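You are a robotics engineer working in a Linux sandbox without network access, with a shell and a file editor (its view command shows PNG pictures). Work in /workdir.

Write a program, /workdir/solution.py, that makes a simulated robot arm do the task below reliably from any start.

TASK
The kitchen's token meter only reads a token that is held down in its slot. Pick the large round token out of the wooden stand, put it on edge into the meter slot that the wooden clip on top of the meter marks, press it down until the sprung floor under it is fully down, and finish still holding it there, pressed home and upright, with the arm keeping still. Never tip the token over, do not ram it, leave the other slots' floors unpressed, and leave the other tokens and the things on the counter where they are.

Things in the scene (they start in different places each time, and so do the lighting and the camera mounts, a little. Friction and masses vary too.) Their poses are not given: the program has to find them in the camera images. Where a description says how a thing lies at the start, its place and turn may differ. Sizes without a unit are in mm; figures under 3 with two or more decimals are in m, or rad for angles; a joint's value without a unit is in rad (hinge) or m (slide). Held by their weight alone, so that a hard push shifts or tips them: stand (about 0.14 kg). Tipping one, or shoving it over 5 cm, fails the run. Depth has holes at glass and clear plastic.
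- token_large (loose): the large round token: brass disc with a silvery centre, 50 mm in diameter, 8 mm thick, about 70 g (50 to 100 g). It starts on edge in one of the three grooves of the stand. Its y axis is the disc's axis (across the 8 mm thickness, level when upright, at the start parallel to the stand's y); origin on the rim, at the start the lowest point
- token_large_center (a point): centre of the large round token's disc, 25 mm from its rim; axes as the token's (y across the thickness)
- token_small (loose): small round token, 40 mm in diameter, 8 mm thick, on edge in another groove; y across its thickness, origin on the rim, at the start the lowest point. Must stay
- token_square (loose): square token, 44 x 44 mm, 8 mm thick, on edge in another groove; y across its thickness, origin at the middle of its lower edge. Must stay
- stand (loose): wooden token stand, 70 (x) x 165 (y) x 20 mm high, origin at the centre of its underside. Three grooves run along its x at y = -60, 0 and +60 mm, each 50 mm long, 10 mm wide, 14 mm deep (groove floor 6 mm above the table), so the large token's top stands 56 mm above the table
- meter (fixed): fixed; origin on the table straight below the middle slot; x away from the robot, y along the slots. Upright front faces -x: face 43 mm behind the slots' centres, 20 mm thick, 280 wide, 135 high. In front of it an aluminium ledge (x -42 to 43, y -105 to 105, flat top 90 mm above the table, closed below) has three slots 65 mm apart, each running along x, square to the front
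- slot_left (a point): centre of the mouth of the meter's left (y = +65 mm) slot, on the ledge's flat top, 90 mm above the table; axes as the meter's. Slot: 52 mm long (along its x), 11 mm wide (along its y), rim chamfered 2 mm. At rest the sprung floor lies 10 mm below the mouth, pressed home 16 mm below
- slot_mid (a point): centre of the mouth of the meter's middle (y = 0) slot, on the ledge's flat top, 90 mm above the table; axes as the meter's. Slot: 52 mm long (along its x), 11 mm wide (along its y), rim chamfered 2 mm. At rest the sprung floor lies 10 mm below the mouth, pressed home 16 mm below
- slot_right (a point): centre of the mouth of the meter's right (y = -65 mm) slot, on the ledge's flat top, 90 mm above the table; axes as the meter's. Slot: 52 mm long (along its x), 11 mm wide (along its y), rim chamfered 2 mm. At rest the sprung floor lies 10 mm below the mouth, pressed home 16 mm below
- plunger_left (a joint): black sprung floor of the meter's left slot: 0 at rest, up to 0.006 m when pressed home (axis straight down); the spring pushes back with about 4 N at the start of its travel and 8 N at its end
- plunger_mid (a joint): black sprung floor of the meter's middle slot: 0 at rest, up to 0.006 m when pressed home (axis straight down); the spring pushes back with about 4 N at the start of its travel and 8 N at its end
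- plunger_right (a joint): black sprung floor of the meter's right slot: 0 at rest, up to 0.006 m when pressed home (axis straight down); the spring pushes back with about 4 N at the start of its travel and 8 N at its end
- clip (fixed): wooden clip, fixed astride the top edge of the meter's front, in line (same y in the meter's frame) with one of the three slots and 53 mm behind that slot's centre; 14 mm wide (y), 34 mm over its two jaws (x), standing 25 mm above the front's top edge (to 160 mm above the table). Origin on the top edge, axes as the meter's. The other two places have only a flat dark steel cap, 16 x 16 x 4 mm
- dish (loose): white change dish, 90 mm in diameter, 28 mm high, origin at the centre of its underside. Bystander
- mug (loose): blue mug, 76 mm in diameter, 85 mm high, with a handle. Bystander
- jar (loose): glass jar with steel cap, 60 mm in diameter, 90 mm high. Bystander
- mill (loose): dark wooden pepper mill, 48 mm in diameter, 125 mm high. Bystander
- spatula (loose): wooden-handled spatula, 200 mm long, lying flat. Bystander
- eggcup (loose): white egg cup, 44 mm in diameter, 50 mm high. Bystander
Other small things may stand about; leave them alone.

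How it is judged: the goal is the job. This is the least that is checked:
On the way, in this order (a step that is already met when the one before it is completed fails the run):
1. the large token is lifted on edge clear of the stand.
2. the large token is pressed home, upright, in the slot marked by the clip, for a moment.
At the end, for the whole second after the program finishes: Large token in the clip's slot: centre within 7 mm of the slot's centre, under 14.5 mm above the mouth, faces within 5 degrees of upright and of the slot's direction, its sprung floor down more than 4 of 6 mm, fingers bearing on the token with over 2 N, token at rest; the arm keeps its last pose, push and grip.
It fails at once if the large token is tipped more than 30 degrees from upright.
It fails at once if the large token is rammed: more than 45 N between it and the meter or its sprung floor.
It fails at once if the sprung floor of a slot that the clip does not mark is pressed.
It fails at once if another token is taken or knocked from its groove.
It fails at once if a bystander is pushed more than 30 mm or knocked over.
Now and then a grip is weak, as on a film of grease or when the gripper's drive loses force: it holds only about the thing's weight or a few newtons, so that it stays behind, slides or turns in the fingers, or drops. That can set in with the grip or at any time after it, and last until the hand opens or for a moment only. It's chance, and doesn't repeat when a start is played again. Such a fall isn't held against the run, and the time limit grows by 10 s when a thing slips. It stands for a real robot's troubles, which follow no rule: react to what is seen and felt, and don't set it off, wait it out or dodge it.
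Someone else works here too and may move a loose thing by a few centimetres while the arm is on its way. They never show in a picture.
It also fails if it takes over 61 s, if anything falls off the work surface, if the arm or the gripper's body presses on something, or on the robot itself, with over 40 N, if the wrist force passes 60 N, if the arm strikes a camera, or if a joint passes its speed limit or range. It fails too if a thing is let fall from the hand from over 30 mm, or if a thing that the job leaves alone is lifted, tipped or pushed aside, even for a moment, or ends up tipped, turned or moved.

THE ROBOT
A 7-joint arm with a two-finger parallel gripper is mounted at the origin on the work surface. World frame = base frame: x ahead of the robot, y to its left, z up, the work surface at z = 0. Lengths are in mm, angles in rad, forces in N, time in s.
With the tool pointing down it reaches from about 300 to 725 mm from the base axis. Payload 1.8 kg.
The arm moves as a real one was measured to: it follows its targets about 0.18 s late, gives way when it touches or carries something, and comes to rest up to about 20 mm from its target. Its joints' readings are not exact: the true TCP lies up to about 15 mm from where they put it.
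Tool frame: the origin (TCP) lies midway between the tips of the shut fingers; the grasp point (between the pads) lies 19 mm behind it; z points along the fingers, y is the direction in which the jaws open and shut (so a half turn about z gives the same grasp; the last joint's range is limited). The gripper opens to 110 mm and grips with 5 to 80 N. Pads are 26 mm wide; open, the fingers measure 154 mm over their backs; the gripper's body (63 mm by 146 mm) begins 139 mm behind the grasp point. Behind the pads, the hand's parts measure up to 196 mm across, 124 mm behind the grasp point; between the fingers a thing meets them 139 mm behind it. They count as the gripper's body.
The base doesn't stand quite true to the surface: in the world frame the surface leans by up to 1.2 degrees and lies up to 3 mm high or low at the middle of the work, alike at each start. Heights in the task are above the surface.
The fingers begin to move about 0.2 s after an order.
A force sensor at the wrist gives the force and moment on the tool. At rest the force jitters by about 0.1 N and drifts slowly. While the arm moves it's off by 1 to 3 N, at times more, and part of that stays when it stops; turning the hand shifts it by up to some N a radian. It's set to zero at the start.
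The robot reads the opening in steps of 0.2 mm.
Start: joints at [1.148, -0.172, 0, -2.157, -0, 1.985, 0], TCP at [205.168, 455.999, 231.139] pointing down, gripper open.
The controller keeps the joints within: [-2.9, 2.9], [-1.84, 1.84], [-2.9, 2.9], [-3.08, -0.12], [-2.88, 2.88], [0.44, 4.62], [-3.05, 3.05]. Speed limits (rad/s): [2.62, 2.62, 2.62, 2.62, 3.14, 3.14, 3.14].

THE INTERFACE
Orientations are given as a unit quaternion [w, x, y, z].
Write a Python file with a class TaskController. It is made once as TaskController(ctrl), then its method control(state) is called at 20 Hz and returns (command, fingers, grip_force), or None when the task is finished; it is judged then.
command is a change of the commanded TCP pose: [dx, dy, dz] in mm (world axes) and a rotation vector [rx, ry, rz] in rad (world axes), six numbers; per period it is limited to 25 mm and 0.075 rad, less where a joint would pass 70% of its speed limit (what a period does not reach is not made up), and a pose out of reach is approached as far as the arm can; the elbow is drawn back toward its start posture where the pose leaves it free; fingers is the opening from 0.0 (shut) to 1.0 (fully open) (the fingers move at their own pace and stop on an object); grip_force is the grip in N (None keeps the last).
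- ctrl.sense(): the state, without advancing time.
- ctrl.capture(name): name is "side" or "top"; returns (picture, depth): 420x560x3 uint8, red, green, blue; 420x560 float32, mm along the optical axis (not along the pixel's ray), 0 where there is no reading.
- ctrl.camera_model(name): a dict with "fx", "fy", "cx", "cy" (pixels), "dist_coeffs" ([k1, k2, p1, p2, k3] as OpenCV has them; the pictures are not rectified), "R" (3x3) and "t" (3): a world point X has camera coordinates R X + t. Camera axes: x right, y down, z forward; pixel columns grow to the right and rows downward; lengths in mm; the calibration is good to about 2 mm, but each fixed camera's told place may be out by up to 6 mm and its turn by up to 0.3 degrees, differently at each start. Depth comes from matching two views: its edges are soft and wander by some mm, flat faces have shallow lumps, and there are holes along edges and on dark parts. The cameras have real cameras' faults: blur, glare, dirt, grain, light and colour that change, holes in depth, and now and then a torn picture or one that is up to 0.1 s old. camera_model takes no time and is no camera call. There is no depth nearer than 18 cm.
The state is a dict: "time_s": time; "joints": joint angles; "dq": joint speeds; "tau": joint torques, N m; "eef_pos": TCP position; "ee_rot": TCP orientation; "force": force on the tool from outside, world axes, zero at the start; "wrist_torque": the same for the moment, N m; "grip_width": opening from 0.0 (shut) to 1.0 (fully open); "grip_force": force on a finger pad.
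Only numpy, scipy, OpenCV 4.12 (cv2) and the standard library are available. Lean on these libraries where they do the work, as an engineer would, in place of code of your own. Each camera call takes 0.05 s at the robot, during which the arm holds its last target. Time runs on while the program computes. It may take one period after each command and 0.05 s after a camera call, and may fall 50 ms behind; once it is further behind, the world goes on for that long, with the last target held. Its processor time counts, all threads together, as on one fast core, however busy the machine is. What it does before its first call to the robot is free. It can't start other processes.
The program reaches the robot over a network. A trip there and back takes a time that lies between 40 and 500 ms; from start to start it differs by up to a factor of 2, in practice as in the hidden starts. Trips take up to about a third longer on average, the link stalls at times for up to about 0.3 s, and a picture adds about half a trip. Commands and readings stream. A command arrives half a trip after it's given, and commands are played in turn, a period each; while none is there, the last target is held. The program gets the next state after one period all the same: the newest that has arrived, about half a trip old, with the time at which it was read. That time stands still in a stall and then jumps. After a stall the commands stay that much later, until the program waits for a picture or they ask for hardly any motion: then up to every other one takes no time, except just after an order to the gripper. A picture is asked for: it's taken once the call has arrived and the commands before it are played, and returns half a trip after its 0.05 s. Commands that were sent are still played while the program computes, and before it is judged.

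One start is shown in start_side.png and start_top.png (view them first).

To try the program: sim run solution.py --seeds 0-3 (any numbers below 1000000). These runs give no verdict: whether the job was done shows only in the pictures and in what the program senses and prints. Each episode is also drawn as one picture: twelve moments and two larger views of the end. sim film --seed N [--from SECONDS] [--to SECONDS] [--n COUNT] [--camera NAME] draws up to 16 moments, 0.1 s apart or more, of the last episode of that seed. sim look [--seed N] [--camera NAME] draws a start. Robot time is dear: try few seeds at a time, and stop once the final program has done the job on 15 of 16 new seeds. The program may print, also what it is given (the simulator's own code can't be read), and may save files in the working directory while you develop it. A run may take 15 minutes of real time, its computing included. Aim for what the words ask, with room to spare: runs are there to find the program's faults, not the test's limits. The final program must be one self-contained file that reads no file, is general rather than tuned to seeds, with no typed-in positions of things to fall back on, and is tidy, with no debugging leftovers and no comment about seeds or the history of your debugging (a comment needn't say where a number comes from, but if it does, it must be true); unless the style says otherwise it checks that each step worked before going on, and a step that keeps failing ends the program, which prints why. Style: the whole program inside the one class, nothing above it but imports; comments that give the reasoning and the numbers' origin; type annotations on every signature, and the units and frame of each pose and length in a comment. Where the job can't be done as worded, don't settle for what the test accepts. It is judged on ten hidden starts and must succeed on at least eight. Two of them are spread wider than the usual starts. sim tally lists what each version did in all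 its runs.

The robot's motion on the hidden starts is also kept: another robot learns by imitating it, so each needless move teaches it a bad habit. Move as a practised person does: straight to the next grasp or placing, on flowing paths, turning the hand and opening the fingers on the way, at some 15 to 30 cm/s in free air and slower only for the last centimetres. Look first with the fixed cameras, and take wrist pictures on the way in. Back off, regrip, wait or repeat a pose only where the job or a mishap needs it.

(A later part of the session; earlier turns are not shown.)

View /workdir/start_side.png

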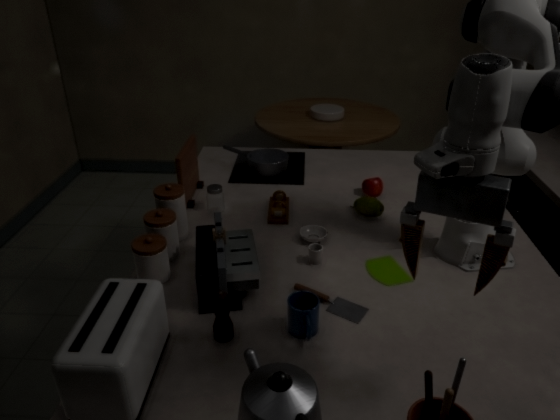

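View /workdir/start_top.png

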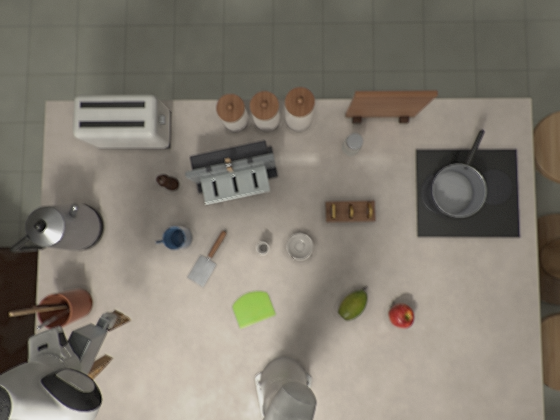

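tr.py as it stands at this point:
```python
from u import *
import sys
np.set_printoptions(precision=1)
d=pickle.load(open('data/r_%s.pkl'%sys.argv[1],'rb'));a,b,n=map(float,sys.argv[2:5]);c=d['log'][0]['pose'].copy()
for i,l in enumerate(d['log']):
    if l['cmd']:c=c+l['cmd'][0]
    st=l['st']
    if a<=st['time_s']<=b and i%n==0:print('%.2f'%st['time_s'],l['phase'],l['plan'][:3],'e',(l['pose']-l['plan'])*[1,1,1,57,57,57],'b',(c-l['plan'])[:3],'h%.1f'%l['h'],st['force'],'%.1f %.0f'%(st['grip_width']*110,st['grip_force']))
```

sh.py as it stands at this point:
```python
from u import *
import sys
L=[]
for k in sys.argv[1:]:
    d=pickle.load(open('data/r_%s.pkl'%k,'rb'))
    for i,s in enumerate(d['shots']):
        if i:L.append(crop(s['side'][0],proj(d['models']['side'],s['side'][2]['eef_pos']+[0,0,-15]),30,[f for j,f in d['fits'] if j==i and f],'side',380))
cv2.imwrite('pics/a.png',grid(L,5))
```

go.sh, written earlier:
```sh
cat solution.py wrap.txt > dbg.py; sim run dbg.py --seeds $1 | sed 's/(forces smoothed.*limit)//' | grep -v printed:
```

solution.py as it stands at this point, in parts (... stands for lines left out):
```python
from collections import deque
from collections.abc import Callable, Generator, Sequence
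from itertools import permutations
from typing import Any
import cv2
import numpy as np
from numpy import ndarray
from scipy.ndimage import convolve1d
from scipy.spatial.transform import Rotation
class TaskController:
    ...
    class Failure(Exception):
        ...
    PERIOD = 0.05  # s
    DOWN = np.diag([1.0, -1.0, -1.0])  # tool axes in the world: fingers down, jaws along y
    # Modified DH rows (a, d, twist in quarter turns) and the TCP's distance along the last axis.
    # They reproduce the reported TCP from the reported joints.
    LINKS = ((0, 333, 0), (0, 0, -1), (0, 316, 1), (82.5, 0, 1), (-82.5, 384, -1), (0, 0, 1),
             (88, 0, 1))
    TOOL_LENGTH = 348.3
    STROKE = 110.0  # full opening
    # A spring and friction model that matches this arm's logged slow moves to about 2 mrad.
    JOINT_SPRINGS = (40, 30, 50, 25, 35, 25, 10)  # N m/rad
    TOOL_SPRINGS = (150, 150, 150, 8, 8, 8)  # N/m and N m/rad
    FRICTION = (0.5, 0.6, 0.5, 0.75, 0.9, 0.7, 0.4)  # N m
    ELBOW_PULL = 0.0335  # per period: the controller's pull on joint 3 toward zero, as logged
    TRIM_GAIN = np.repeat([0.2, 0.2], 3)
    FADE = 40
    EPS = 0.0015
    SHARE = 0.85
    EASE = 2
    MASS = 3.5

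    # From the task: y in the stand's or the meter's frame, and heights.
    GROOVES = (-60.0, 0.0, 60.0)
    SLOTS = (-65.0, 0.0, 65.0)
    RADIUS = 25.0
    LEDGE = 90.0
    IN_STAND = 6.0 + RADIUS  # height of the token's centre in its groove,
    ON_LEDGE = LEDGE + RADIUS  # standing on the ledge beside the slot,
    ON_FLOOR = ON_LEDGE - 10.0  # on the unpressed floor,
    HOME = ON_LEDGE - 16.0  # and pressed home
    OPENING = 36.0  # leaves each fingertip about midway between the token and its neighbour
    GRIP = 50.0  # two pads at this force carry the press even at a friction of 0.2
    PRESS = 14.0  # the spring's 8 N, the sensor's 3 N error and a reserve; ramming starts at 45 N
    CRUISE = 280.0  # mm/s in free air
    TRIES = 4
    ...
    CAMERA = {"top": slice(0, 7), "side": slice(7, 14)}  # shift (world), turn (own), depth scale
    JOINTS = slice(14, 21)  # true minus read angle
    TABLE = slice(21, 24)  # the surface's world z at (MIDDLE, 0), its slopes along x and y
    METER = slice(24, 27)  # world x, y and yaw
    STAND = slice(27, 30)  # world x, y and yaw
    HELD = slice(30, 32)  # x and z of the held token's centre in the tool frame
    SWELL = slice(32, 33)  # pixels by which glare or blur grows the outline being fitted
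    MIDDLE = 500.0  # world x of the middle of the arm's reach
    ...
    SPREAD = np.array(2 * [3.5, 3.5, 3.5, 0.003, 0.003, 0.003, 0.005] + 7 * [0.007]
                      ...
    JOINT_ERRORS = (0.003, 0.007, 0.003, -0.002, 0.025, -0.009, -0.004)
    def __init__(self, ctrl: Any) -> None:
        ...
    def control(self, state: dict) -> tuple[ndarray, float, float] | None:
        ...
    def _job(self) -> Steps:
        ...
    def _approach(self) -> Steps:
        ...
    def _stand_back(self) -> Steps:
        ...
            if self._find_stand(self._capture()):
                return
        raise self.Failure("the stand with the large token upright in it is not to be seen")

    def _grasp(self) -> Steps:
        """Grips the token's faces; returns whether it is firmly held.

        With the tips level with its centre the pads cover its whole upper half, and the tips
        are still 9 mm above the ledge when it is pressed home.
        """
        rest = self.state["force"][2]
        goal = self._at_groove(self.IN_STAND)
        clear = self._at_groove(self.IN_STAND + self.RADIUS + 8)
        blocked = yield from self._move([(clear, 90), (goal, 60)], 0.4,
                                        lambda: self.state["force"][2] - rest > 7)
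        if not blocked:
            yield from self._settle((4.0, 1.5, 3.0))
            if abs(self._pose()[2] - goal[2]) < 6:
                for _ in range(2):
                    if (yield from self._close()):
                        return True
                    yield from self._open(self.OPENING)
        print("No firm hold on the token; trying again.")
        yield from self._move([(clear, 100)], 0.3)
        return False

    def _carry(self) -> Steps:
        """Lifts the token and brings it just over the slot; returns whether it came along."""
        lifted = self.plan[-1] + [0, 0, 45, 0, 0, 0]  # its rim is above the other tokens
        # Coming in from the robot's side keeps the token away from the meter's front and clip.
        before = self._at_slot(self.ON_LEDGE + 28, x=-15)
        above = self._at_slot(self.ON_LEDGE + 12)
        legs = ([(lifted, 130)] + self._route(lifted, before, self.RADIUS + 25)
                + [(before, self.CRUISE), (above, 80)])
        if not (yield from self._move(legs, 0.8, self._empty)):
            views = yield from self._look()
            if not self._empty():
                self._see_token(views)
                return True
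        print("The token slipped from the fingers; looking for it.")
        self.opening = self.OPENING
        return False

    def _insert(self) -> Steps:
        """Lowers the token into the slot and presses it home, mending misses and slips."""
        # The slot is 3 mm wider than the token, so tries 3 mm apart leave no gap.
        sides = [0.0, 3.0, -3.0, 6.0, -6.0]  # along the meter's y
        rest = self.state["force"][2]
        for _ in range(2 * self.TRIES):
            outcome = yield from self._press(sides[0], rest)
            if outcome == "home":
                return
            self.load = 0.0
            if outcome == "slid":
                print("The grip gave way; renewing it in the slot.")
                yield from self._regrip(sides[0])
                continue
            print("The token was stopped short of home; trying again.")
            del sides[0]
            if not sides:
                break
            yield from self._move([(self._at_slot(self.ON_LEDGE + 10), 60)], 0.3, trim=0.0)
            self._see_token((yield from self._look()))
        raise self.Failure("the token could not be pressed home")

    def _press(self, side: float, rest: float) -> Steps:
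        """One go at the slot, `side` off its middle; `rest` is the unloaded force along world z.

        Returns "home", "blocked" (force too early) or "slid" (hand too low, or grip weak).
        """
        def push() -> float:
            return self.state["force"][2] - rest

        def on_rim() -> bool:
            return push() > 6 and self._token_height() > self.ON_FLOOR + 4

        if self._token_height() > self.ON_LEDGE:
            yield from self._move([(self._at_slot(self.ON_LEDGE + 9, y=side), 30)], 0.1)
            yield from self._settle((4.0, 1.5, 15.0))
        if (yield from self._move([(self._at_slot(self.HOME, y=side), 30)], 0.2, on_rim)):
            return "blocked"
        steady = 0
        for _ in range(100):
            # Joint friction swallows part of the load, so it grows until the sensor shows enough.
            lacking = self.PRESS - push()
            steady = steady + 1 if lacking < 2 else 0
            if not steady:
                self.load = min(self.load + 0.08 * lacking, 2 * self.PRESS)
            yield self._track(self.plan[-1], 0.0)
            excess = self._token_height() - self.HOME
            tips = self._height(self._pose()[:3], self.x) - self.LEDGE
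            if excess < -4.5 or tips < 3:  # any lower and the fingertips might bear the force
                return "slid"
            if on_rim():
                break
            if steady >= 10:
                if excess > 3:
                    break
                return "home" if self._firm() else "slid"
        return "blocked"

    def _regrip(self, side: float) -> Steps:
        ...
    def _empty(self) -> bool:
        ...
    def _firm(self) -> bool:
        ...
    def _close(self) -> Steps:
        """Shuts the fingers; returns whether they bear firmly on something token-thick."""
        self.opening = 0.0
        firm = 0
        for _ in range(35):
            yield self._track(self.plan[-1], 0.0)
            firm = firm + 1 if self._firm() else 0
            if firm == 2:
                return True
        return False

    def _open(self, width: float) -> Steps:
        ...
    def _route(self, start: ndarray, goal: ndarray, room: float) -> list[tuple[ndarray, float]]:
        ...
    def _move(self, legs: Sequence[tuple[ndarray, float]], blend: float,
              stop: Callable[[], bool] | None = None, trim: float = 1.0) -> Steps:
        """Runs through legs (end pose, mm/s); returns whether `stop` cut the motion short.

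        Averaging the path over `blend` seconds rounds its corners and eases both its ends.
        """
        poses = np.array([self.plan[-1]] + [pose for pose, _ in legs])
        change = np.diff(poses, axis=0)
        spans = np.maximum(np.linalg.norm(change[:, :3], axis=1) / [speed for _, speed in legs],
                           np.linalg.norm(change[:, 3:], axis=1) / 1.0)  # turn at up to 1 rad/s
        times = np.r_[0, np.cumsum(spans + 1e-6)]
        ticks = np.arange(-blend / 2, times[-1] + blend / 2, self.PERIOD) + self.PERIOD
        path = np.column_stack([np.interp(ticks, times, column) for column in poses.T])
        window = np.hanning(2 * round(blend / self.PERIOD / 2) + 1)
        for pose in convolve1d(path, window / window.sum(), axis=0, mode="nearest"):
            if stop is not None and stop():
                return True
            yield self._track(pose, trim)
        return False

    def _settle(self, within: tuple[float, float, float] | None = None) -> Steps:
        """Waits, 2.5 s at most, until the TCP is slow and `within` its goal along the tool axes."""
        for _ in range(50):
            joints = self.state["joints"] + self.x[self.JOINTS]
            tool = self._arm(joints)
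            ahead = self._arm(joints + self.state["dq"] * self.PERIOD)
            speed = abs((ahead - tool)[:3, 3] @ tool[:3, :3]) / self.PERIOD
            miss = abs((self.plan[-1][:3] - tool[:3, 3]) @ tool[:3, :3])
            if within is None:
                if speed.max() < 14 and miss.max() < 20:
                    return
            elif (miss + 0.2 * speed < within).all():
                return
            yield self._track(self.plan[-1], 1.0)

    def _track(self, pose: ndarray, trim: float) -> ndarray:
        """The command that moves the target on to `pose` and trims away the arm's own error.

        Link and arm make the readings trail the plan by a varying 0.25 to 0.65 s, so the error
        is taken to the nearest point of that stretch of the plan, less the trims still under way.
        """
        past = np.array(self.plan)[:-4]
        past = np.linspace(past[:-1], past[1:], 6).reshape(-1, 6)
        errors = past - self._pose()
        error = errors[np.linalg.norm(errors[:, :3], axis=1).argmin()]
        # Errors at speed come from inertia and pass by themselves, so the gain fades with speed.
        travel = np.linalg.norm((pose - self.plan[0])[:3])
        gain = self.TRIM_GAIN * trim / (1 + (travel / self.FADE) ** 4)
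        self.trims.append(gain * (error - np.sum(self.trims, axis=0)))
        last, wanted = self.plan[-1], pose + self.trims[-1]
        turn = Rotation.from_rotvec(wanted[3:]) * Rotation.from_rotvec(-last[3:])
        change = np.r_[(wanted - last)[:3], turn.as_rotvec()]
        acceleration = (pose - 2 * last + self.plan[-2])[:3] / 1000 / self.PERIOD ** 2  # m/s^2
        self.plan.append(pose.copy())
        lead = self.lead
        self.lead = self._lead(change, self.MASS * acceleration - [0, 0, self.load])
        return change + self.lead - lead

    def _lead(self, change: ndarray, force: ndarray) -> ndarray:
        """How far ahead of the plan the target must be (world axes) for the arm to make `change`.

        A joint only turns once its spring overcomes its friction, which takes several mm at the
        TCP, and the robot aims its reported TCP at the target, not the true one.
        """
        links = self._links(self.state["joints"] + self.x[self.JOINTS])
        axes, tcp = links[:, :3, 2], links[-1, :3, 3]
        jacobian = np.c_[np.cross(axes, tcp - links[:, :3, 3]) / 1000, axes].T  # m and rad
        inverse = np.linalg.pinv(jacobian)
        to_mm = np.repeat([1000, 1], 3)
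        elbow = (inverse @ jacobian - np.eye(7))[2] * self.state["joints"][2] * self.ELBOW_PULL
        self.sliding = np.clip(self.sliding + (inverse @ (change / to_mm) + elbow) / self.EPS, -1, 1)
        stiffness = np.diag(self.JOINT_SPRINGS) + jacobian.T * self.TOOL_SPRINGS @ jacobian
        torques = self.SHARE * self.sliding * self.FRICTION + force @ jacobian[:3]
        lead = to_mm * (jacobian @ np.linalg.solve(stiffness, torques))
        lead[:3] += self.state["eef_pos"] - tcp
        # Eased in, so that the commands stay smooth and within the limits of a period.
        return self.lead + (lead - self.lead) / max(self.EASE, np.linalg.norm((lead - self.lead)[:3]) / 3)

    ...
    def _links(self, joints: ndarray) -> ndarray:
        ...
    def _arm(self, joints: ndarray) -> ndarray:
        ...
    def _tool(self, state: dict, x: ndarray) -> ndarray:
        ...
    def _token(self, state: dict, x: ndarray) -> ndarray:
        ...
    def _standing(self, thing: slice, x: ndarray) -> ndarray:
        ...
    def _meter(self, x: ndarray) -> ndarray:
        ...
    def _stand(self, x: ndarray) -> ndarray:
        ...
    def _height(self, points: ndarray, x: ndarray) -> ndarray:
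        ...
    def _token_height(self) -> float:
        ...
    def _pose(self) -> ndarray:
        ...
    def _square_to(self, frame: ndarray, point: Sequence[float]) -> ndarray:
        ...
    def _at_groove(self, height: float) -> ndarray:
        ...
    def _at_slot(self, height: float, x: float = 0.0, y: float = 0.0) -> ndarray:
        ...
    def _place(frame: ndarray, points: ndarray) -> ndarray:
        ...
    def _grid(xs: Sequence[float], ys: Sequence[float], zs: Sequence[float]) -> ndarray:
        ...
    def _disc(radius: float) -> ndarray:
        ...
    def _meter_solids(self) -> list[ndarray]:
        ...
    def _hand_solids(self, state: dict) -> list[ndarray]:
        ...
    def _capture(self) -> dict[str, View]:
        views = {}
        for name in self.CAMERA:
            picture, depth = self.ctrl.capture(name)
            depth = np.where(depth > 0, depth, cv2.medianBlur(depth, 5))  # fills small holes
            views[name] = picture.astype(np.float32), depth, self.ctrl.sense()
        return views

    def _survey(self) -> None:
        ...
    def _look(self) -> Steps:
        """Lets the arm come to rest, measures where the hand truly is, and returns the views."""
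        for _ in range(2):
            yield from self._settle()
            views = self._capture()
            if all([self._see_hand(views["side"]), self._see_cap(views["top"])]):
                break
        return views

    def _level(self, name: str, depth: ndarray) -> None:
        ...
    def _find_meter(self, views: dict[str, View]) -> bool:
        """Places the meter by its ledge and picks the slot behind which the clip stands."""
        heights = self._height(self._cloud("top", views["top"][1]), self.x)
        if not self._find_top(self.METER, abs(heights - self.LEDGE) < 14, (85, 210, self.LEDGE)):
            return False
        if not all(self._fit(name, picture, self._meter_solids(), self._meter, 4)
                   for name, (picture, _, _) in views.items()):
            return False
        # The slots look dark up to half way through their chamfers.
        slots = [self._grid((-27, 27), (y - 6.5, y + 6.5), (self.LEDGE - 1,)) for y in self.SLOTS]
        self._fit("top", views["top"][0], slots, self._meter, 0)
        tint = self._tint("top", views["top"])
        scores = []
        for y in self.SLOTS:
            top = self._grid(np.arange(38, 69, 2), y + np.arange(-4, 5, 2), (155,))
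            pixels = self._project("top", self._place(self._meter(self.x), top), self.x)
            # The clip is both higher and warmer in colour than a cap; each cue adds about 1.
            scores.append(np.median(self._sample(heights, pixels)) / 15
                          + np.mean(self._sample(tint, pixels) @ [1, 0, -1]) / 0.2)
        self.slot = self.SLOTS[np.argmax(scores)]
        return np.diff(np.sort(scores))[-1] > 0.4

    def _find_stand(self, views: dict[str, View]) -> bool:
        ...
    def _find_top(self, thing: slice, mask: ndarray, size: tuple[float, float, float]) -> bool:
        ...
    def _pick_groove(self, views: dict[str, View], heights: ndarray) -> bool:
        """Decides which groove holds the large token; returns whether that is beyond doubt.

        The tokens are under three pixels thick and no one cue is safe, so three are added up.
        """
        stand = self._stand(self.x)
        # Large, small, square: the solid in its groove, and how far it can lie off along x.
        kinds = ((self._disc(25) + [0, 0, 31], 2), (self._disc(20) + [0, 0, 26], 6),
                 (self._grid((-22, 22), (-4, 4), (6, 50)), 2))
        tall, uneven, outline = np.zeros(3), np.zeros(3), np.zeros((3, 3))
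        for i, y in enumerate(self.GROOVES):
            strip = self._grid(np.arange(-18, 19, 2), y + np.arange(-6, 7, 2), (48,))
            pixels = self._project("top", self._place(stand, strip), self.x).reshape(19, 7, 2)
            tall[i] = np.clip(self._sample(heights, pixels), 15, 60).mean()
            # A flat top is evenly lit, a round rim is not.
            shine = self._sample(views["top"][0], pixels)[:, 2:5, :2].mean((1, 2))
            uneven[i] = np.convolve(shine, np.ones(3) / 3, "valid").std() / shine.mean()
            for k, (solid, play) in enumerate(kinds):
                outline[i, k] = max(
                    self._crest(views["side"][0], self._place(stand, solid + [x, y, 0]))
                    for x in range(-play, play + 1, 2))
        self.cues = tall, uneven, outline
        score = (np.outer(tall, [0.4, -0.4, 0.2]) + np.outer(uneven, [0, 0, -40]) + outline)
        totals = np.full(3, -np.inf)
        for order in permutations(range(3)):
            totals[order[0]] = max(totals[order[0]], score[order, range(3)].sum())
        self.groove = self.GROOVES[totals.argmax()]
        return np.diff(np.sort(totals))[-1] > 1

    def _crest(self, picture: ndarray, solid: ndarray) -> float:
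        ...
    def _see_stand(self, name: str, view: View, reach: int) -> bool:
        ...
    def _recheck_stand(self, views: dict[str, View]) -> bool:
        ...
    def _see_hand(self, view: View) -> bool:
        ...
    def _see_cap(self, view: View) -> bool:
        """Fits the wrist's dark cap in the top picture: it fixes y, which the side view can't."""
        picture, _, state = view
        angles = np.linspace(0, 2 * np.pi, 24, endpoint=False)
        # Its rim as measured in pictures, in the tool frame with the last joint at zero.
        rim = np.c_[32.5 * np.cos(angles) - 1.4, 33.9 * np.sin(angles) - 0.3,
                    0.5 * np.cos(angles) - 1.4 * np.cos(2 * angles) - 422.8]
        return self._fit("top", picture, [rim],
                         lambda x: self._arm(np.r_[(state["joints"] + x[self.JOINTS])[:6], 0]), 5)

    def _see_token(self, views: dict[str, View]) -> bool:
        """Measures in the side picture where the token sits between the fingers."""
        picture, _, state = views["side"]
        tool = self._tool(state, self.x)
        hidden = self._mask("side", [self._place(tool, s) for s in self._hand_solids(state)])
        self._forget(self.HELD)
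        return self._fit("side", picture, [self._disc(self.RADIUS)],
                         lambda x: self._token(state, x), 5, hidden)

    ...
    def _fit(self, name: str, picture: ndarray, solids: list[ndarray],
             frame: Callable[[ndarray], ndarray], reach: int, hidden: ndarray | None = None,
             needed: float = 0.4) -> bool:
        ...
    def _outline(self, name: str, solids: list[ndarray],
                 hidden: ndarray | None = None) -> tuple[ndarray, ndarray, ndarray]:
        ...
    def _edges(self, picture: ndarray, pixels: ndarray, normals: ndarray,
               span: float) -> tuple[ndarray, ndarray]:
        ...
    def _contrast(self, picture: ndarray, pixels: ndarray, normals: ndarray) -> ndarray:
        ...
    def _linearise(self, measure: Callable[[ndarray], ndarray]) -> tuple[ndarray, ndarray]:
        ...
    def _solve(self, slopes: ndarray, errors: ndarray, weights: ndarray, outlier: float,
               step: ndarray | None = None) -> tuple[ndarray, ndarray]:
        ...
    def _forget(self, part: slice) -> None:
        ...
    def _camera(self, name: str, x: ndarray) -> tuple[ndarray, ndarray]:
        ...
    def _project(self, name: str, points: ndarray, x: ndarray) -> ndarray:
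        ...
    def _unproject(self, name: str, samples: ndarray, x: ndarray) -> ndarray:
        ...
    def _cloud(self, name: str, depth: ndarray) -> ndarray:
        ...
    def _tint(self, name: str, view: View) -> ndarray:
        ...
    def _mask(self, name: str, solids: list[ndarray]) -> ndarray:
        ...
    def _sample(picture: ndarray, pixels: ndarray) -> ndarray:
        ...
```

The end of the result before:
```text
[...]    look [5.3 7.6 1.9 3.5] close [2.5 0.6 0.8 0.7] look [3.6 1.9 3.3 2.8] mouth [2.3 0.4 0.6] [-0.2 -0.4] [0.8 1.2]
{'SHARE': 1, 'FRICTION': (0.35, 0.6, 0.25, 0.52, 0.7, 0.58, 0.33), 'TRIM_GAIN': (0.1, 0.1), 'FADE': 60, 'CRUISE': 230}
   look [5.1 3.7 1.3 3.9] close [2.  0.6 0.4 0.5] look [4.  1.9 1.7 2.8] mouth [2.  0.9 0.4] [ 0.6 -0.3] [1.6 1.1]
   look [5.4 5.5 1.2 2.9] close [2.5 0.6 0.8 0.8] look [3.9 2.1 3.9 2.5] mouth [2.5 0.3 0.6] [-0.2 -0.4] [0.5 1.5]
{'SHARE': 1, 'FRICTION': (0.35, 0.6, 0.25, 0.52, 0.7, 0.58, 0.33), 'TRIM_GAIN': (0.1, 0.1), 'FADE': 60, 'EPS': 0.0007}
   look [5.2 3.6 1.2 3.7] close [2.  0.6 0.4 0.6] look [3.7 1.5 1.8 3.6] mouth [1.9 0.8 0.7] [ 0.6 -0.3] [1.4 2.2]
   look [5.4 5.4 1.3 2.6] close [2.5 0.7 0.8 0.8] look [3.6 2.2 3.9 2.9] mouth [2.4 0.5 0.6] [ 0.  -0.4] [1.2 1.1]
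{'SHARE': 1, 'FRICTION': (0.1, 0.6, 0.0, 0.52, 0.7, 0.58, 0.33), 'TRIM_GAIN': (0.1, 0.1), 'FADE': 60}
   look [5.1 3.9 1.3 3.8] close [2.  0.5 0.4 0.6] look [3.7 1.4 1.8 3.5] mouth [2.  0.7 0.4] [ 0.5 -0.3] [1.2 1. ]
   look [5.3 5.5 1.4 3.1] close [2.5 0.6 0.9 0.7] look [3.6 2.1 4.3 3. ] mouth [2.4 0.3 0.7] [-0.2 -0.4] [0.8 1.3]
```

```bash
cd /workdir; python3 - <<'E'
s=open('solution.py').read()
def rep(a,b):
    global s
    assert s.count(a)==1,a
    s=s.replace(a,b)
def between(a,b,n):
    global s
    i=s.index(a);j=s.index(b,i);s=s[:i]+n+s[j:]
between("    # A spring and friction model","\n    # From the task: y in",'''    # A rough model of the arm, matched to its logged moves; feedback makes up the rest.
    JOINT_SPRINGS = (40, 30, 50, 25, 35, 25, 10)  # N m/rad
    TOOL_SPRINGS = (150, 150, 150, 8, 8, 8)  # N/m and N m/rad
    FRICTION = (0.35, 0.6, 0.25, 0.52, 0.7, 0.58, 0.33)  # N m; on the low side, or the arm hunts
    MASS = 3.5  # kg, as felt at the TCP
    ELBOW_PULL = 0.0335  # per period: the controller's pull on joint 3 toward zero
''')
rep("self.TRIM_GAIN * trim / (1 + (travel / self.FADE) ** 4)","0.13 * trim / (1 + (travel / 50) ** 4)")
rep("        # Errors at speed come from inertia and pass by themselves, so the gain fades with speed.\n","        # A higher gain would feed the arm's sideways swing. Errors at speed pass by themselves,\n        # so it fades out above some 80 mm/s (50 mm over the stored plan).\n")
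between('        """How far ahead of the plan','        links = self._links(','''        """How far the target must lead the plan to make `change` and exert `force` (world axes).

        A joint only turns once its spring overcomes its friction, which takes several mm at the
        TCP, and the robot aims its reported TCP at the target, not the true one.
        """
''')
between("        self.sliding = np.clip(","        stiffness =",'''        turns = inverse @ (change / to_mm) + elbow
        self.sliding = np.clip(self.sliding + turns / 0.0015, -1, 1)  # reverses within 3 mrad
''')
rep("self.SHARE * ","");rep("max(self.EASE,","max(2,")
s=s.replace("trim: float = 1.0","trim: bool = True").replace("pose: ndarray, trim: float)","pose: ndarray, trim: bool = True)").replace("trim=0.0","trim=False").replace("self.plan[-1], 0.0)","self.plan[-1], trim=False)").replace("self.plan[-1], 1.0)","self.plan[-1])")
rep("less the trims still under way.\n","less the trims still under way.\n        Trimming is for free air: in contact it would only build up force.\n")
between("        views = {}\n","        return views\n",'''        """Both cameras' views; the top one, which matters most, last, when the arm is stillest."""
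        views = {}
        for name in ("side", "top"):
            picture, depth = self.ctrl.capture(name)
            state = dict(self.ctrl.sense())
            # A picture travels longer than a reading, so it shows the arm about 0.08 s earlier.
            state["joints"] = state["joints"] - 0.08 * state["dq"]
            depth = np.where(depth > 0, depth, cv2.medianBlur(depth, 5))  # fills small holes
            views[name] = picture.astype(np.float32), depth, state
''')
rep('''self._fit(name, picture, self._meter_solids(), self._meter, 4)
                   for name, (picture, _, _) in views.items()):''','''self._fit(name, views[name][0], self._meter_solids(), self._meter, 4)
                   for name in ("top", "side")):''')
rep("33.9 * np.sin(angles) - 0.3","33.9 * np.sin(angles) + 0.2")
rep("# Its rim as measured in pictures, in the tool frame with the last joint at zero.","# Its measured rim, in the tool frame with the last joint at zero.")
between('        return self._fit("side", picture, [self._disc(self.RADIUS)],',"\n    # -----",'''        # Brass can be as dark as the ledge behind it, so colour counts for more than brightness.
        picture = cv2.GaussianBlur(picture - 0.75 * picture.mean(2, keepdims=True), (0, 0), 0.6)
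        return any(self._fit("side", picture, [self._disc(self.RADIUS)],
                             lambda x: self._token(state, x), reach, hidden, 0.6)
                   for reach in (1, 7))
''')
rep('''        steady = 0
        for _ in range(100):
            # Joint friction swallows part of the load, so it grows until the sensor shows enough.
            lacking = self.PRESS - push()
            steady = steady + 1 if lacking < 2 else 0
            if not steady:
                self.load = min(self.load + 0.08 * lacking, 2 * self.PRESS)
''','''        steady = 0
        for tick in range(100):
            lacking = self.PRESS - push()
            steady = steady + 1 if lacking < 2 else 0
            # The load is built up in 0.5 s. Joint friction swallows about 2 N of it; should it be
            # more, the load is raised once the sensor has had another 0.5 s to show it.
            if tick < 10:
                self.load += (self.PRESS + 2) / 10
            elif tick >= 20 and not steady:
                self.load = min(self.load + 0.08 * lacking, 2 * self.PRESS)
''')
rep("excess < -4.5 or tips < 3:","excess < -5 or tips < 2.5:");rep("if excess > 3:","if excess > 2.5:");rep("steady >= 10","steady >= 8")
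rep("goal = self._at_groove(self.IN_STAND)","goal = self._at_groove(self.IN_STAND + 1)")
rep('''With the tips level with its centre the pads cover its whole upper half, and the tips
        are still 9 mm above''','''With the tips just above its centre the pads cover its upper half, and the tips are
        still 10 mm above''')
rep('''                    if (yield from self._close()):
''','''                    if (yield from self._close()):
                        offset = self._at_groove(self.IN_STAND)[:3] - self._pose()[:3]
                        self.x[self.HELD] = offset @ self._tool(self.state, self.x)[:3, [0, 2]]
''')
rep("[0, 0, 45, 0, 0, 0]  # its rim is above the other tokens","[0, 0, 60, 0, 0, 0]  # straight up until well out of the groove");rep("(lifted, 130)","(lifted, 140)")
rep('''            del sides[0]
            if not sides:
                break
''','''            # If the arm had strayed from the aim, the aim deserves another try.
            strayed = (self._pose() - self.plan[-1])[:3] @ self._meter(self.x)[:3, 1]
            if abs(strayed) < 1.2:
                del sides[0]
            if not sides:
                break
''')
rep("        return np.diff(np.sort(totals))[-1] > 1\n","        # Soft depth puts the large token at about 40 mm, an empty groove at 20 at most.\n        return tall[totals.argmax()] > 29 and np.diff(np.sort(totals))[-1] > 1\n")
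open('solution.py','w').write(s)
E
bash go.sh 30-37 | grep -v drawn
```

```text
seed 30: ran (18.14 s, 0.38 s of it while the program computed)
  peaks : {'wrist_N': 28.97, 'joint_speed': 0.18}
    6.0 grasp [ 2.7  7.2 78.6] [-1.  -0.1 -0. ] F [ 0.7 -0.1 -0.1] w36.1 g0 [0. 0.] 0.70/0 0.80/4 0.92/4 0.99/1 0.78/1 0.87/0 0.76/0 0.92/0 0.94/0
    8.7 close [ 1.1  0.3 31. ] [ 0.  -0.1  0.2] F [ 0.3  0.2 -0. ] w36.1 g0 [0. 0.]
    9.2 carry [-0.  1. 31.] [ 0.1 -0.1  0.2] F [0.4 0.1 0.3] w5.7 g50 [-1.6  0.9]
    12.8 press [  0.8  -4.1 128.7] [-0.2 -0.   0.1] F [ 0.6 -0.2 -0.5] w5.7 g50 [-1.5  0.6] 0.71/0 0.90/0 0.95/0
    15.3 mouth [ -0.2  -0.5 115.8] [-0.   0.1 -0.1] F [ 0.  -0.4 -0.5] w5.7 g50 [-1.5  0.6]
    The token is held pressed home.
    16.6 end id 119936 [ 0.5 -0.2 97.8] [ 0.  -0.1 -0.1] F [-1.5 -0.2 21.1] w5.7 g50 [-1.5  0.6]
seed 31: ran (17.84 s, 0.39 s of it while the program computed)
  peaks : {'wrist_N': 29.19, 'joint_speed': 0.19}
    5.8 grasp [ 3.8  4.  77.3] [-0.7 -0.1 -0.7] F [ 0.4 -0.5  0.1] w36.1 g0 [0. 0.] 0.64/0 0.80/2 0.97/1 0.91/0 0.97/1 0.75/1 0.66/0 0.75/0 0.92/1
    8.4 close [ 1.5  0.2 31. ] [ 0.1 -0.1  0.2] F [-0.2 -0.2 -0.1] w36.1 g0 [0. 0.]
    8.9 carry [-0.   0.4 31. ] [ 0.  -0.1  0.2] F [-0.1 -0.1  0.1] w5.7 g50 [-1.9  0.8]
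    12.3 press [  2.1  -4.6 122.2] [-0.   0.4 -0. ] F [ 0.1 -0.2 -1.1] w4.7 g50 [-1.3  5.5] 0.77/1 0.98/1 0.63/1
    14.9 mouth [ -3.   -1.  115.7] [-0.1  0.3 -0.2] F [-0.2 -0.2 -0.8] w4.7 g50 [-1.3  5.5]
    The token is held pressed home.
    16.4 end id 121953 [-1.5 -1.  96.4] [-0.1  0.2 -0.2] F [-1.4 -0.7 21.8] w4.7 g50 [-1.3  5.5]
seed 32: ran (18.28 s, 0.45 s of it while the program computed)
  peaks : {'wrist_N': 26.53, 'joint_speed': 0.2}
    6.1 grasp [-3.7  5.9 78.6] [-1.2  0.5 -0.7] F [-0.1  0.   0.3] w36.1 g0 [0. 0.] 0.84/0 0.76/0 1.00/0 0.98/0 1.00/1 0.79/1 0.85/1 0.81/2 1.00/0
    9.4 close [ 2.   0.5 31.6] [ 0.1 -0.1  0.3] F [-0.2 -0.   0.1] w36.1 g0 [0. 0.]
    10.1 carry [-0.   0.1 31. ] [ 0.1 -0.1  0.2] F [-0.2  0.2  0.2] w5.7 g50 [-1.2  1.2]
    13.6 press [ -1.2   2.6 126.2] [0.2 0.4 0.3] F [ 0.  -0.2 -0.5] w5.7 g50 [-0.8  2.7] 0.79/1 0.88/0 0.95/0
    15.5 mouth [  0.5   0.4 114.8] [-0.1  0.1 -0.1] F [-0.1 -0.3 -0.7] w5.7 g50 [-0.8  2.7]
    The token is held pressed home.
    16.8 end id 122607 [ 1.3  0.2 96.5] [ 0.  -0.1 -0.1] F [-1.5  0.2 22.4] w5.7 g50 [-0.8  2.7]
seed 33: ran (17.54 s, 0.39 s of it while the program computed)
  peaks : {'wrist_N': 29.33, 'joint_speed': 0.19}
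    6.0 grasp [-0.   6.2 79.8] [-0.8 -0.   0.2] F [ 0.1 -0.4 -0.1] w36.1 g0 [0. 0.] 0.80/1 0.82/1 0.97/0 1.00/1 0.92/1 0.82/0 0.82/0 0.83/0 0.95/0
    8.7 close [ 1.5  0.4 31.3] [ 0.1 -0.1  0.3] F [ 0.2 -0.2 -0.4] w36.1 g0 [0. 0.]
    9.3 carry [-0.   0.4 31. ] [ 0.  -0.1  0.2] F [ 0.1  0.1 -0.5] w5.7 g50 [-1.6  0.9]
    12.8 press [ -1.1  -2.7 125.2] [-0.3  0.5  0.2] F [-0.1 -0.1 -1. ] w5.7 g50 [-2.3  3.1] 0.91/0 1.00/0 0.94/0
    14.5 mouth [  0.9  -1.4 115.7] [-0.1  0.2 -0.3] F [-0.1 -0.3 -1.4] w5.7 g50 [-2.3  3.1]
    The token is held pressed home.
    15.9 end id 122008 [ 1.3 -0.  96.7] [ 0.  -0.1 -0.3] F [-1.  -0.1 19.8] w5.7 g50 [-2.3  3.1]
seed 34: ran (15.47 s, 0.35 s of it while the program computed)
  peaks : {'wrist_N': 27.64, 'joint_speed': 0.18}
    5.7 grasp [-2.1 -2.6 78.9] [-0.8  0.2 -0.3] F [0.2 0.2 0.4] w36.1 g0 [0. 0.] 0.83/0 0.84/1 0.95/2 0.94/0 1.00/1 0.85/0 0.72/1 0.83/0 0.97/0
    7.8 close [ 0.3 -0.7 32.4] [-0.2  0.2 -0.1] F [ 0.   0.1 -0.2] w36.1 g0 [0. 0.]
    8.3 carry [-0.  -0.5 31. ] [-0.1  0.1 -0.1] F [-0.3  0.2  0.6] w5.7 g50 [-0.1  1.1]
    11.3 press [ -2.2   0.2 123.7] [0.1 0.7 0.7] F [-0.3  0.7 -0.9] w5.7 g50 [0.6 1.7] 0.83/0 0.96/0 0.80/0
    12.7 mouth [  0.1   0.2 114.2] [-0.   0.2  0.1] F [-0.1  0.3 -0.4] w5.7 g50 [0.6 1.7]
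    The token is held pressed home.
    14.0 end id 123149 [ 0.5  0.3 97. ] [ 0.  0. -0.] F [-1.8  0.4 23.1] w5.7 g50 [0.6 1.7]
seed 35: ran (17.52 s, 0.35 s of it while the program computed)
  peaks : {'wrist_N': 28.42, 'joint_speed': 0.18}
    6.1 grasp [ 4.2 -0.2 78.3] [-1.  -0.4 -0.3] F [ 0.  -0.  -0.3] w36.1 g0 [0. 0.] 0.77/1 0.63/3 0.98/1 1.00/0 0.71/0 0.81/0 0.90/0 0.79/0 0.71/0
    8.9 close [ 0.9  0.2 31.3] [-0.  -0.   0.2] F [-0.5 -0.1 -0.3] w36.1 g0 [0. 0.]
    9.5 carry [ 0.  -0.1 31. ] [-0.  -0.   0.1] F [-0.4  0.2 -0.1] w5.7 g50 [-0.9  0.6]
    12.7 press [ -5.5   0.8 123.9] [-0.   0.6  0.3] F [-0.4 -0.  -0.7] w5.7 g50 [-2.7  2.9] 0.72/0 0.98/1 0.83/0
    14.3 mouth [  0.7  -0.7 114.3] [ 0.   0.2 -0.1] F [-0.1  0.3 -0.9] w5.7 g50 [-2.7  2.9]
    The token is held pressed home.
    15.9 end id 120827 [ 0.4 -0.1 96. ] [-0.1  0.   0.1] F [-1.9  0.8 23.8] w5.7 g50 [-2.7  2.9]
seed 36: ran (17.22 s, 0.43 s of it while the program computed)
  peaks : {'wrist_N': 27.98, 'joint_speed': 0.42}
    5.7 grasp [ 2.8  0.6 74.3] [-0.4 -0.9  0.1] F [-0.   0.3 -0.2] w36.1 g0 [0. 0.] 0.87/0 0.73/0 1.00/0 0.99/0 0.97/1 0.82/1 0.72/1 0.98/2 1.00/1
    9.0 close [ 0.9 -0.9 31.7] [-0.  0.  0.] F [-0.2  0.  -0.3] w36.1 g0 [0. 0.]
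    9.6 carry [ 0.  -0.2 31. ] [ 0. -0.  0.] F [-0.3  0.1  0.2] w5.7 g50 [-0.4  0.8]
    12.3 press [ -3.6  -2.5 122.2] [0.2 2.2 0.5] F [-0.2  0.1 -0.8] w5.7 g50 [1.3 1.9] 0.74/0 1.00/1 0.74/0
    14.4 mouth [ -2.1  -0.5 115.8] [ 0.   0.4 -0. ] F [-0.7 -0.5 -0.6] w5.7 g50 [1.3 1.9]
    The token is held pressed home.
    15.8 end id 122441 [-0.6 -0.3 96.4] [-0.1  0.1 -0. ] F [-2.2  0.9 21.2] w5.7 g50 [1.3 1.9]
seed 37: ran (17.12 s, 0.42 s of it while the program computed)
  peaks : {'wrist_N': 27.54, 'joint_speed': 0.2}
    6.2 grasp [ 6.9  3.  79.2] [-0.3 -0.2  1.3] F [ 0.1  0.7 -0.2] w36.1 g0 [0. 0.] 0.87/0 0.85/1 0.97/2 0.99/1 1.00/0 0.74/1 0.75/1 0.85/1 1.00/0
    8.1 close [ 0.8 -0.6 31.7] [-0.1  0.1  0.1] F [0.5 0.3 0.1] w36.1 g0 [0. 0.]
    8.7 carry [ 0. -1. 31.] [-0.1  0.1  0.1] F [ 0.1  0.2 -0. ] w5.7 g50 [-1.1 -0.2]
    11.7 press [  0.4  -2.4 124.4] [0.  0.3 0.1] F [ 0.1  0.3 -0.8] w5.7 g50 [0.2 1.7] 0.79/1 0.96/0 0.70/0
    14.3 mouth [ -2.4  -0.2 114.8] [ 0.   0.1 -0.1] F [ 0.4  0.  -0.9] w5.7 g50 [0.2 1.7]
    The token is held pressed home.
    15.7 end id 119899 [-1.  -0.1 95.3] [ 0.   0.2 -0.1] F [-1.5  0.3 21.2] w5.7 g50 [0.2 1.7]
8 run
```

```bash
cd /workdir; python3 tr.py 119936 15 17 1 | cut -c1-140;python3 tr.py 121953 8.3 17 3 | cut -c1-12,80-150; python3 sh.py 121953 120827 119899 122008 122441; sim film --seed 31 --from 15 --to 17.8 --n 4
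```

View /workdir/pics/a.png

```text
15.02 press [561.8 170.8 113.3] e [-0.4 -0.4 11.4 -0.1  0.  -0.2] b [-1.3 -4.7  0.3] h123.4 [ 0.6  0.3 -0.3] 5.7 50
15.07 press [561.8 170.8 111.8] e [-0.6 -0.4 11.6 -0.1  0.1 -0.2] b [-1.2 -4.7  0.4] h122.1 [0.4 0.4 0.2] 5.7 50
15.12 press [561.8 170.8 110.3] e [-0.6 -0.5 11.4 -0.1  0.1 -0.2] b [-1.2 -4.6  0.4] h120.4 [ 0.3  0.5 -0.2] 5.7 50
15.16 press [561.8 170.8 108.8] e [-0.6 -0.5 11.8 -0.1  0.1 -0.2] b [-1.1 -4.6  0.4] h119.3 [ 0.3 -0.1 -0.7] 5.7 50
15.22 press [561.8 170.8 107.3] e [-0.4 -0.4 11.1 -0.1  0.1 -0.2] b [-1.1 -4.5  0.4] h117.2 [-0.   0.2 -0.7] 5.7 50
15.27 mouth [561.8 170.8 105.8] e [-0.3 -0.4 11.3 -0.   0.1 -0.1] b [-1.1 -4.5  0.4] h115.8 [ 0.  -0.4 -0.5] 5.7 50
15.30 mouth [561.8 170.8 104.3] e [-0.2 -0.4 11.7 -0.   0.1 -0.1] b [-1.2 -4.5  0.4] h114.7 [-0.2  0.1 -0.8] 5.7 50
15.37 mouth [561.9 170.8 102.8] e [-0.1 -0.3 11.1 -0.   0.1 -0.1] b [-1.2 -4.4  0.4] h112.6 [ 0.1  0.1 -0.8] 5.7 50
15.43 mouth [561.9 170.8 101.4] e [ 0.  -0.2 10.7 -0.   0.1 -0.1] b [-1.1 -4.4  0.7] h110.8 [-0.2  0.1 -0.9] 5.7 50
15.47 mouth [561.9 170.8 100.5] e [ 0.1 -0.2 10.3 -0.   0.1 -0.1] b [-0.8 -4.2  1.9] h109.6 [-0.3  0.7 -1.3] 5.7 50
15.52 mouth [561.9 170.8 100.3] e [ 0.2 -0.2  9.1 -0.   0.  -0.1] b [-0.6 -4.1  2.8] h108.1 [-0.3  0.1 -1. ] 5.7 50
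15.57 mouth [561.9 170.8 100.3] e [ 0.2 -0.1  7.4 -0.   0.  -0.1] b [-0.8 -4.2  2.4] h106.4 [-0.   0.1 -1. ] 5.7 50
15.61 mouth [561.9 170.8 100.3] e [ 0.3 -0.1  6.4 -0.   0.  -0.1] b [-1.8 -4.5 -0.5] h105.4 [-0.  -0.1 -0.8] 5.7 50
15.65 mouth [561.9 170.8 100.3] e [ 0.3 -0.1  5.4 -0.   0.  -0.1] b [-2.7 -4.7 -3.3] h104.4 [-1.   0.1  2.5] 5.7 50
15.70 mouth [561.9 170.8 100.3] e [ 0.3 -0.1  4.9 -0.   0.  -0.1] b [-3.7 -5.  -6.1] h103.9 [-0.9  0.3  3. ] 5.7 50
15.76 mouth [561.9 170.8 100.3] e [ 0.4 -0.1  4.8 -0.  -0.  -0.1] b [-4.6 -5.3 -9. ] h103.8 [-1.1 -0.   3.4] 5.7 50
15.80 mouth [561.9 170.8 100.3] e [ 0.6 -0.1  4.9 -0.  -0.  -0.1] b [ -5.6  -5.5 -11.8] h103.9 [-1.1 -0.2  3.2] 5.7 50
15.87 mouth [561.9 170.8 100.3] e [ 0.9 -0.1  5.  -0.1 -0.1 -0.1] b [ -6.5  -5.8 -14.6] h103.9 [-0.7 -0.1  3.1] 5.7 50
15.92 mouth [561.9 170.8 100.3] e [ 0.9 -0.1  4.9 -0.1 -0.1 -0.1] b [ -7.5  -6.1 -17.5] h103.9 [-0.7 -0.3  3.7] 5.7 50
15.97 mouth [561.9 170.8 100.3] e [ 0.9 -0.1  4.8 -0.1 -0.1 -0.1] b [ -8.4  -6.3 -20.3] h103.8 [-0.3 -0.1  3.7] 5.7 50
15.99 mouth [561.9 170.8 100.3] e [ 0.8 -0.1  4.6 -0.1 -0.1 -0.1] b [ -9.4  -6.6 -23.1] h103.6 [-0.3 -0.1  3.6] 5.7 50
16.07 mouth [561.9 170.8 100.3] e [ 0.7 -0.1  3.5 -0.  -0.1 -0.1] b [-10.3  -6.9 -26. ] h102.5 [-0.3  0.1  4.6] 5.7 50
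16.12 mouth [561.9 170.8 100.3] e [ 0.7 -0.2  2.6 -0.  -0.1 -0.1] b [-11.3  -7.2 -28.8] h101.6 [-0.2  0.2  5.1] 5.7 50
16.18 mouth [561.9 170.8 100.3] e [ 0.7 -0.2  1.  -0.  -0.1 -0.1] b [-12.2  -7.4 -31.6] h100.0 [-0.  -0.2  5.8] 5.7 50
16.22 mouth [561.9 170.8 100.3] e [ 0.7 -0.2 -0.2 -0.  -0.1 -0.1] b [-13.2  -7.7 -34.4] h98.8 [ 0.5 -0.3  6.7] 5.7 50
16.27 mouth [561.9 170.8 100.3] e [ 0.8 -0.1 -0.8 -0.  -0.1 -0.1] b [-14.2  -8.  -37.3] h98.2 [-2.2 -0.7 12. ] 5.7 50
16.32 mouth [561.9 170.8 100.3] e [ 0.8 -0.1 -0.8  0.  -0.1 -0.1] b [-15.2  -8.3 -40.1] h98.2 [-2.2 -0.6 13.3] 5.7 50
16.35 mouth [561.9 170.8 100.3] e [ 0.8 -0.1 -0.8  0.  -0.1 -0.1] b [-16.2  -8.5 -42.9] h98.2 [-2.2 -0.4 14.7] 5.7 50
16.39 mouth [561.9 170.8 100.3] e [ 0.8 -0.1 -0.9  0.  -0.1 -0.1] b [-17.2  -8.8 -45.7] h98.1 [-1.9 -0.5 15.4] 5.7 50
16.47 mouth [561.9 170.8 100.3] e [ 0.7 -0.2 -1.   0.  -0.1 -0.1] b [-18.1  -9.1 -48.5] h98.0 [-1.7 -0.3 16.4] 5.7 50
16.52 mouth [561.9 170.8 100.3] e [ 0.6 -0.2 -1.   0.  -0.1 -0.1] b [-19.1  -9.4 -51.4] h98.0 [-1.5 -0.5 17.8] 5.7 50
16.56 mouth [561.9 170.8 100.3] e [ 0.6 -0.2 -1.1  0.  -0.1 -0.1] b [-20.1  -9.7 -54.2] h97.9 [-1.4 -0.2 18.5] 5.7 50
16.61 mouth [561.9 170.8 100.3] e [ 0.5 -0.2 -1.1  0.  -0.1 -0.1] b [-21.1 -10.  -57. ] h97.9 [-1.4 -0.2 20.1] 5.7 50
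16.65 mouth [561.9 170.8 100.3] e [ 0.5 -0.2 -1.2  0.  -0.1 -0.1] b [-21.1 -10.  -57. ] h97.8 [-1.5 -0.2 21.1] 5.7 50
8.31 grasp [6  6.8] h30.9 [-0.3 -0.1 -0. ] 36.1 0
8.46 close [7  6.7] h31.1 [-0.2 -0.3 -0. ] 36.1 0
8.60 close [8  6.6] h31.6 [ 0.1 -0.3  0.2] 36.1 0
8.76 close [9  6.5] h31.9 [-0.1 -0.2 -0.1] 24.4 0
8.89 carry [0.    6.5] h31.0 [-0.1 -0.1  0.1] 5.7 50
8.89 carry [9.6   8.5] h31.0 [-0.1 -0.1  0.1] 5.7 50
9.22 carry [9.6  12.4] h31.0 [ 0.2 -0.2 -0.1] 5.7 50
9.37 carry [7.4 -11.1  14.5] h31.0 [ 0.1 -0.2 -0.1] 5.7 50
9.52 carry [.  -8.4 12.8] h31.1 [ 0.1 -0.2 -0.8] 5.7 50
9.67 carry [.5 -0.7  9.2] h32.6 [-0.1 -0.1 -1.4] 5.7 50
9.82 carry [.7  3.1  7.1] h39.4 [ 0.6 -0.4 -1.7] 5.7 50
9.97 carry [1.3  -0.4   7.7] h53.8 [ 0.3 -1.3 -1.7] 5.7 50
10.12 carry ] b [-12.7  -5.3   8.8] h71.3 [-0.3 -0.6 -0.2] 5.7 50
10.27 carry  [-13.2  -6.8   9. ] h86.7 [-0.1  0.4 -1.3] 5.7 50
10.40 carry  [-13.5  -7.2   8.2] h98.2 [-0.9 -0.5 -0.3] 5.7 50
10.57 carry  [-11.6  -7.9   8.1] h109.9 [ 0.1  0.2 -1. ] 5.7 50
10.72 carry  [ -8.2 -10.3   5.5] h119.2 [ 0.1  0.2 -1. ] 5.7 50
10.86 carry  [ -6.7 -15.8   2.5] h127.9 [ 0.3 -0.5 -0.9] 7.5 7
11.01 carry  [ -2.7 -19.5   0.3] h137.6 [-1.1 -1.4 -0.7] 4.7 50
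11.17 carry 1 -17.2   1.1] h147.6 [-0.9  0.2  0.6] 4.7 50
11.31 carry 4 -12.9   2.3] h148.9 [-0.6 -0.  -0.1] 4.7 50
11.46 carry 4 -10.8   2.2] h142.0 [ 0.4  0.3 -0.7] 4.7 50
11.62 carry 2 -10.    6.5] h132.0 [ 0.9  0.8 -1.4] 4.7 50
11.77 carry  -9.  11.3] h125.8 [ 0.5 -0.1 -1.4] 4.7 50
11.92 carry 12. ] h123.5 [ 0.  -0.1 -0.7] 4.7 50
12.01 carry 11.3] h123.4 [ 0.3  0.2 -1. ] 4.7 50
12.22 carry 10.6] h126.5 [-0.4 -0.9 -0.7] 4.7 50
12.35 press 10.9] h122.2 [ 0.1 -0.2 -1.1] 4.7 50
13.16 press 11.4] h123.0 [-0.2 -0.2 -0.8] 4.7 50
13.30 press 12.7] h123.2 [-0.1 -0.6 -1.5] 4.7 50
13.45 press 11.3] h124.8 [ 0.1 -0.5 -0.9] 4.7 50
13.59 press 10. ] h126.1 [-0.  -0.2 -0.6] 4.7 50
13.76 press  9.4] h126.5 [-0.  -0.4 -0.9] 4.7 50
13.90 press  9.1] h126.1 [-0.  -0.2 -0.8] 4.7 50
14.04 press  9. ] h125.2 [-0.2 -0.1 -0.8] 4.7 50
14.19 press  9. ] h124.3 [-0.2 -0.4 -0.9] 4.7 50
14.35 press  3.8] h123.8 [ 0.1  0.1 -0.7] 4.7 50
14.51 press  2.7] h123.7 [-0.2 -0.2 -0.9] 4.7 50
14.66 press  2.5] h122.8 [ 0.1 -0.1 -0.6] 4.7 50
14.81 press  2.5] h119.2 [-0.4 -0.2 -1.6] 4.7 50
14.93 mouth  2.5] h115.7 [-0.2 -0.2 -0.8] 4.7 50
15.10 mouth  4.1] h110.6 [ 0.1 -0.6 -0.7] 4.7 50
15.26 mouth  1.8] h105.6 [-0.4 -0.7 -0.5] 4.7 50
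15.39 mouth -6.9] h102.7 [-0.9 -0.7  2.6] 4.7 50
15.56 mouth 3 -15.4] h102.9 [-1.1 -0.6  3.3] 4.7 50
15.70 mouth 6 -24. ] h102.3 [-0.5 -0.8  4.3] 4.7 50
15.85 mouth 9 -32.6] h98.7 [-0.1 -0.6  6. ] 4.7 50
16.00 mouth 3 -41.2] h96.9 [-2.1 -0.9 13.2] 4.7 50
16.14 mouth 6 -49.7] h96.8 [-1.5 -0.9 15.7] 4.7 50
16.31 mouth 9 -58.2] h96.5 [-1.6 -0.8 20.5] 4.7 50
picture: /workdir/pics/part_0_31.png
```

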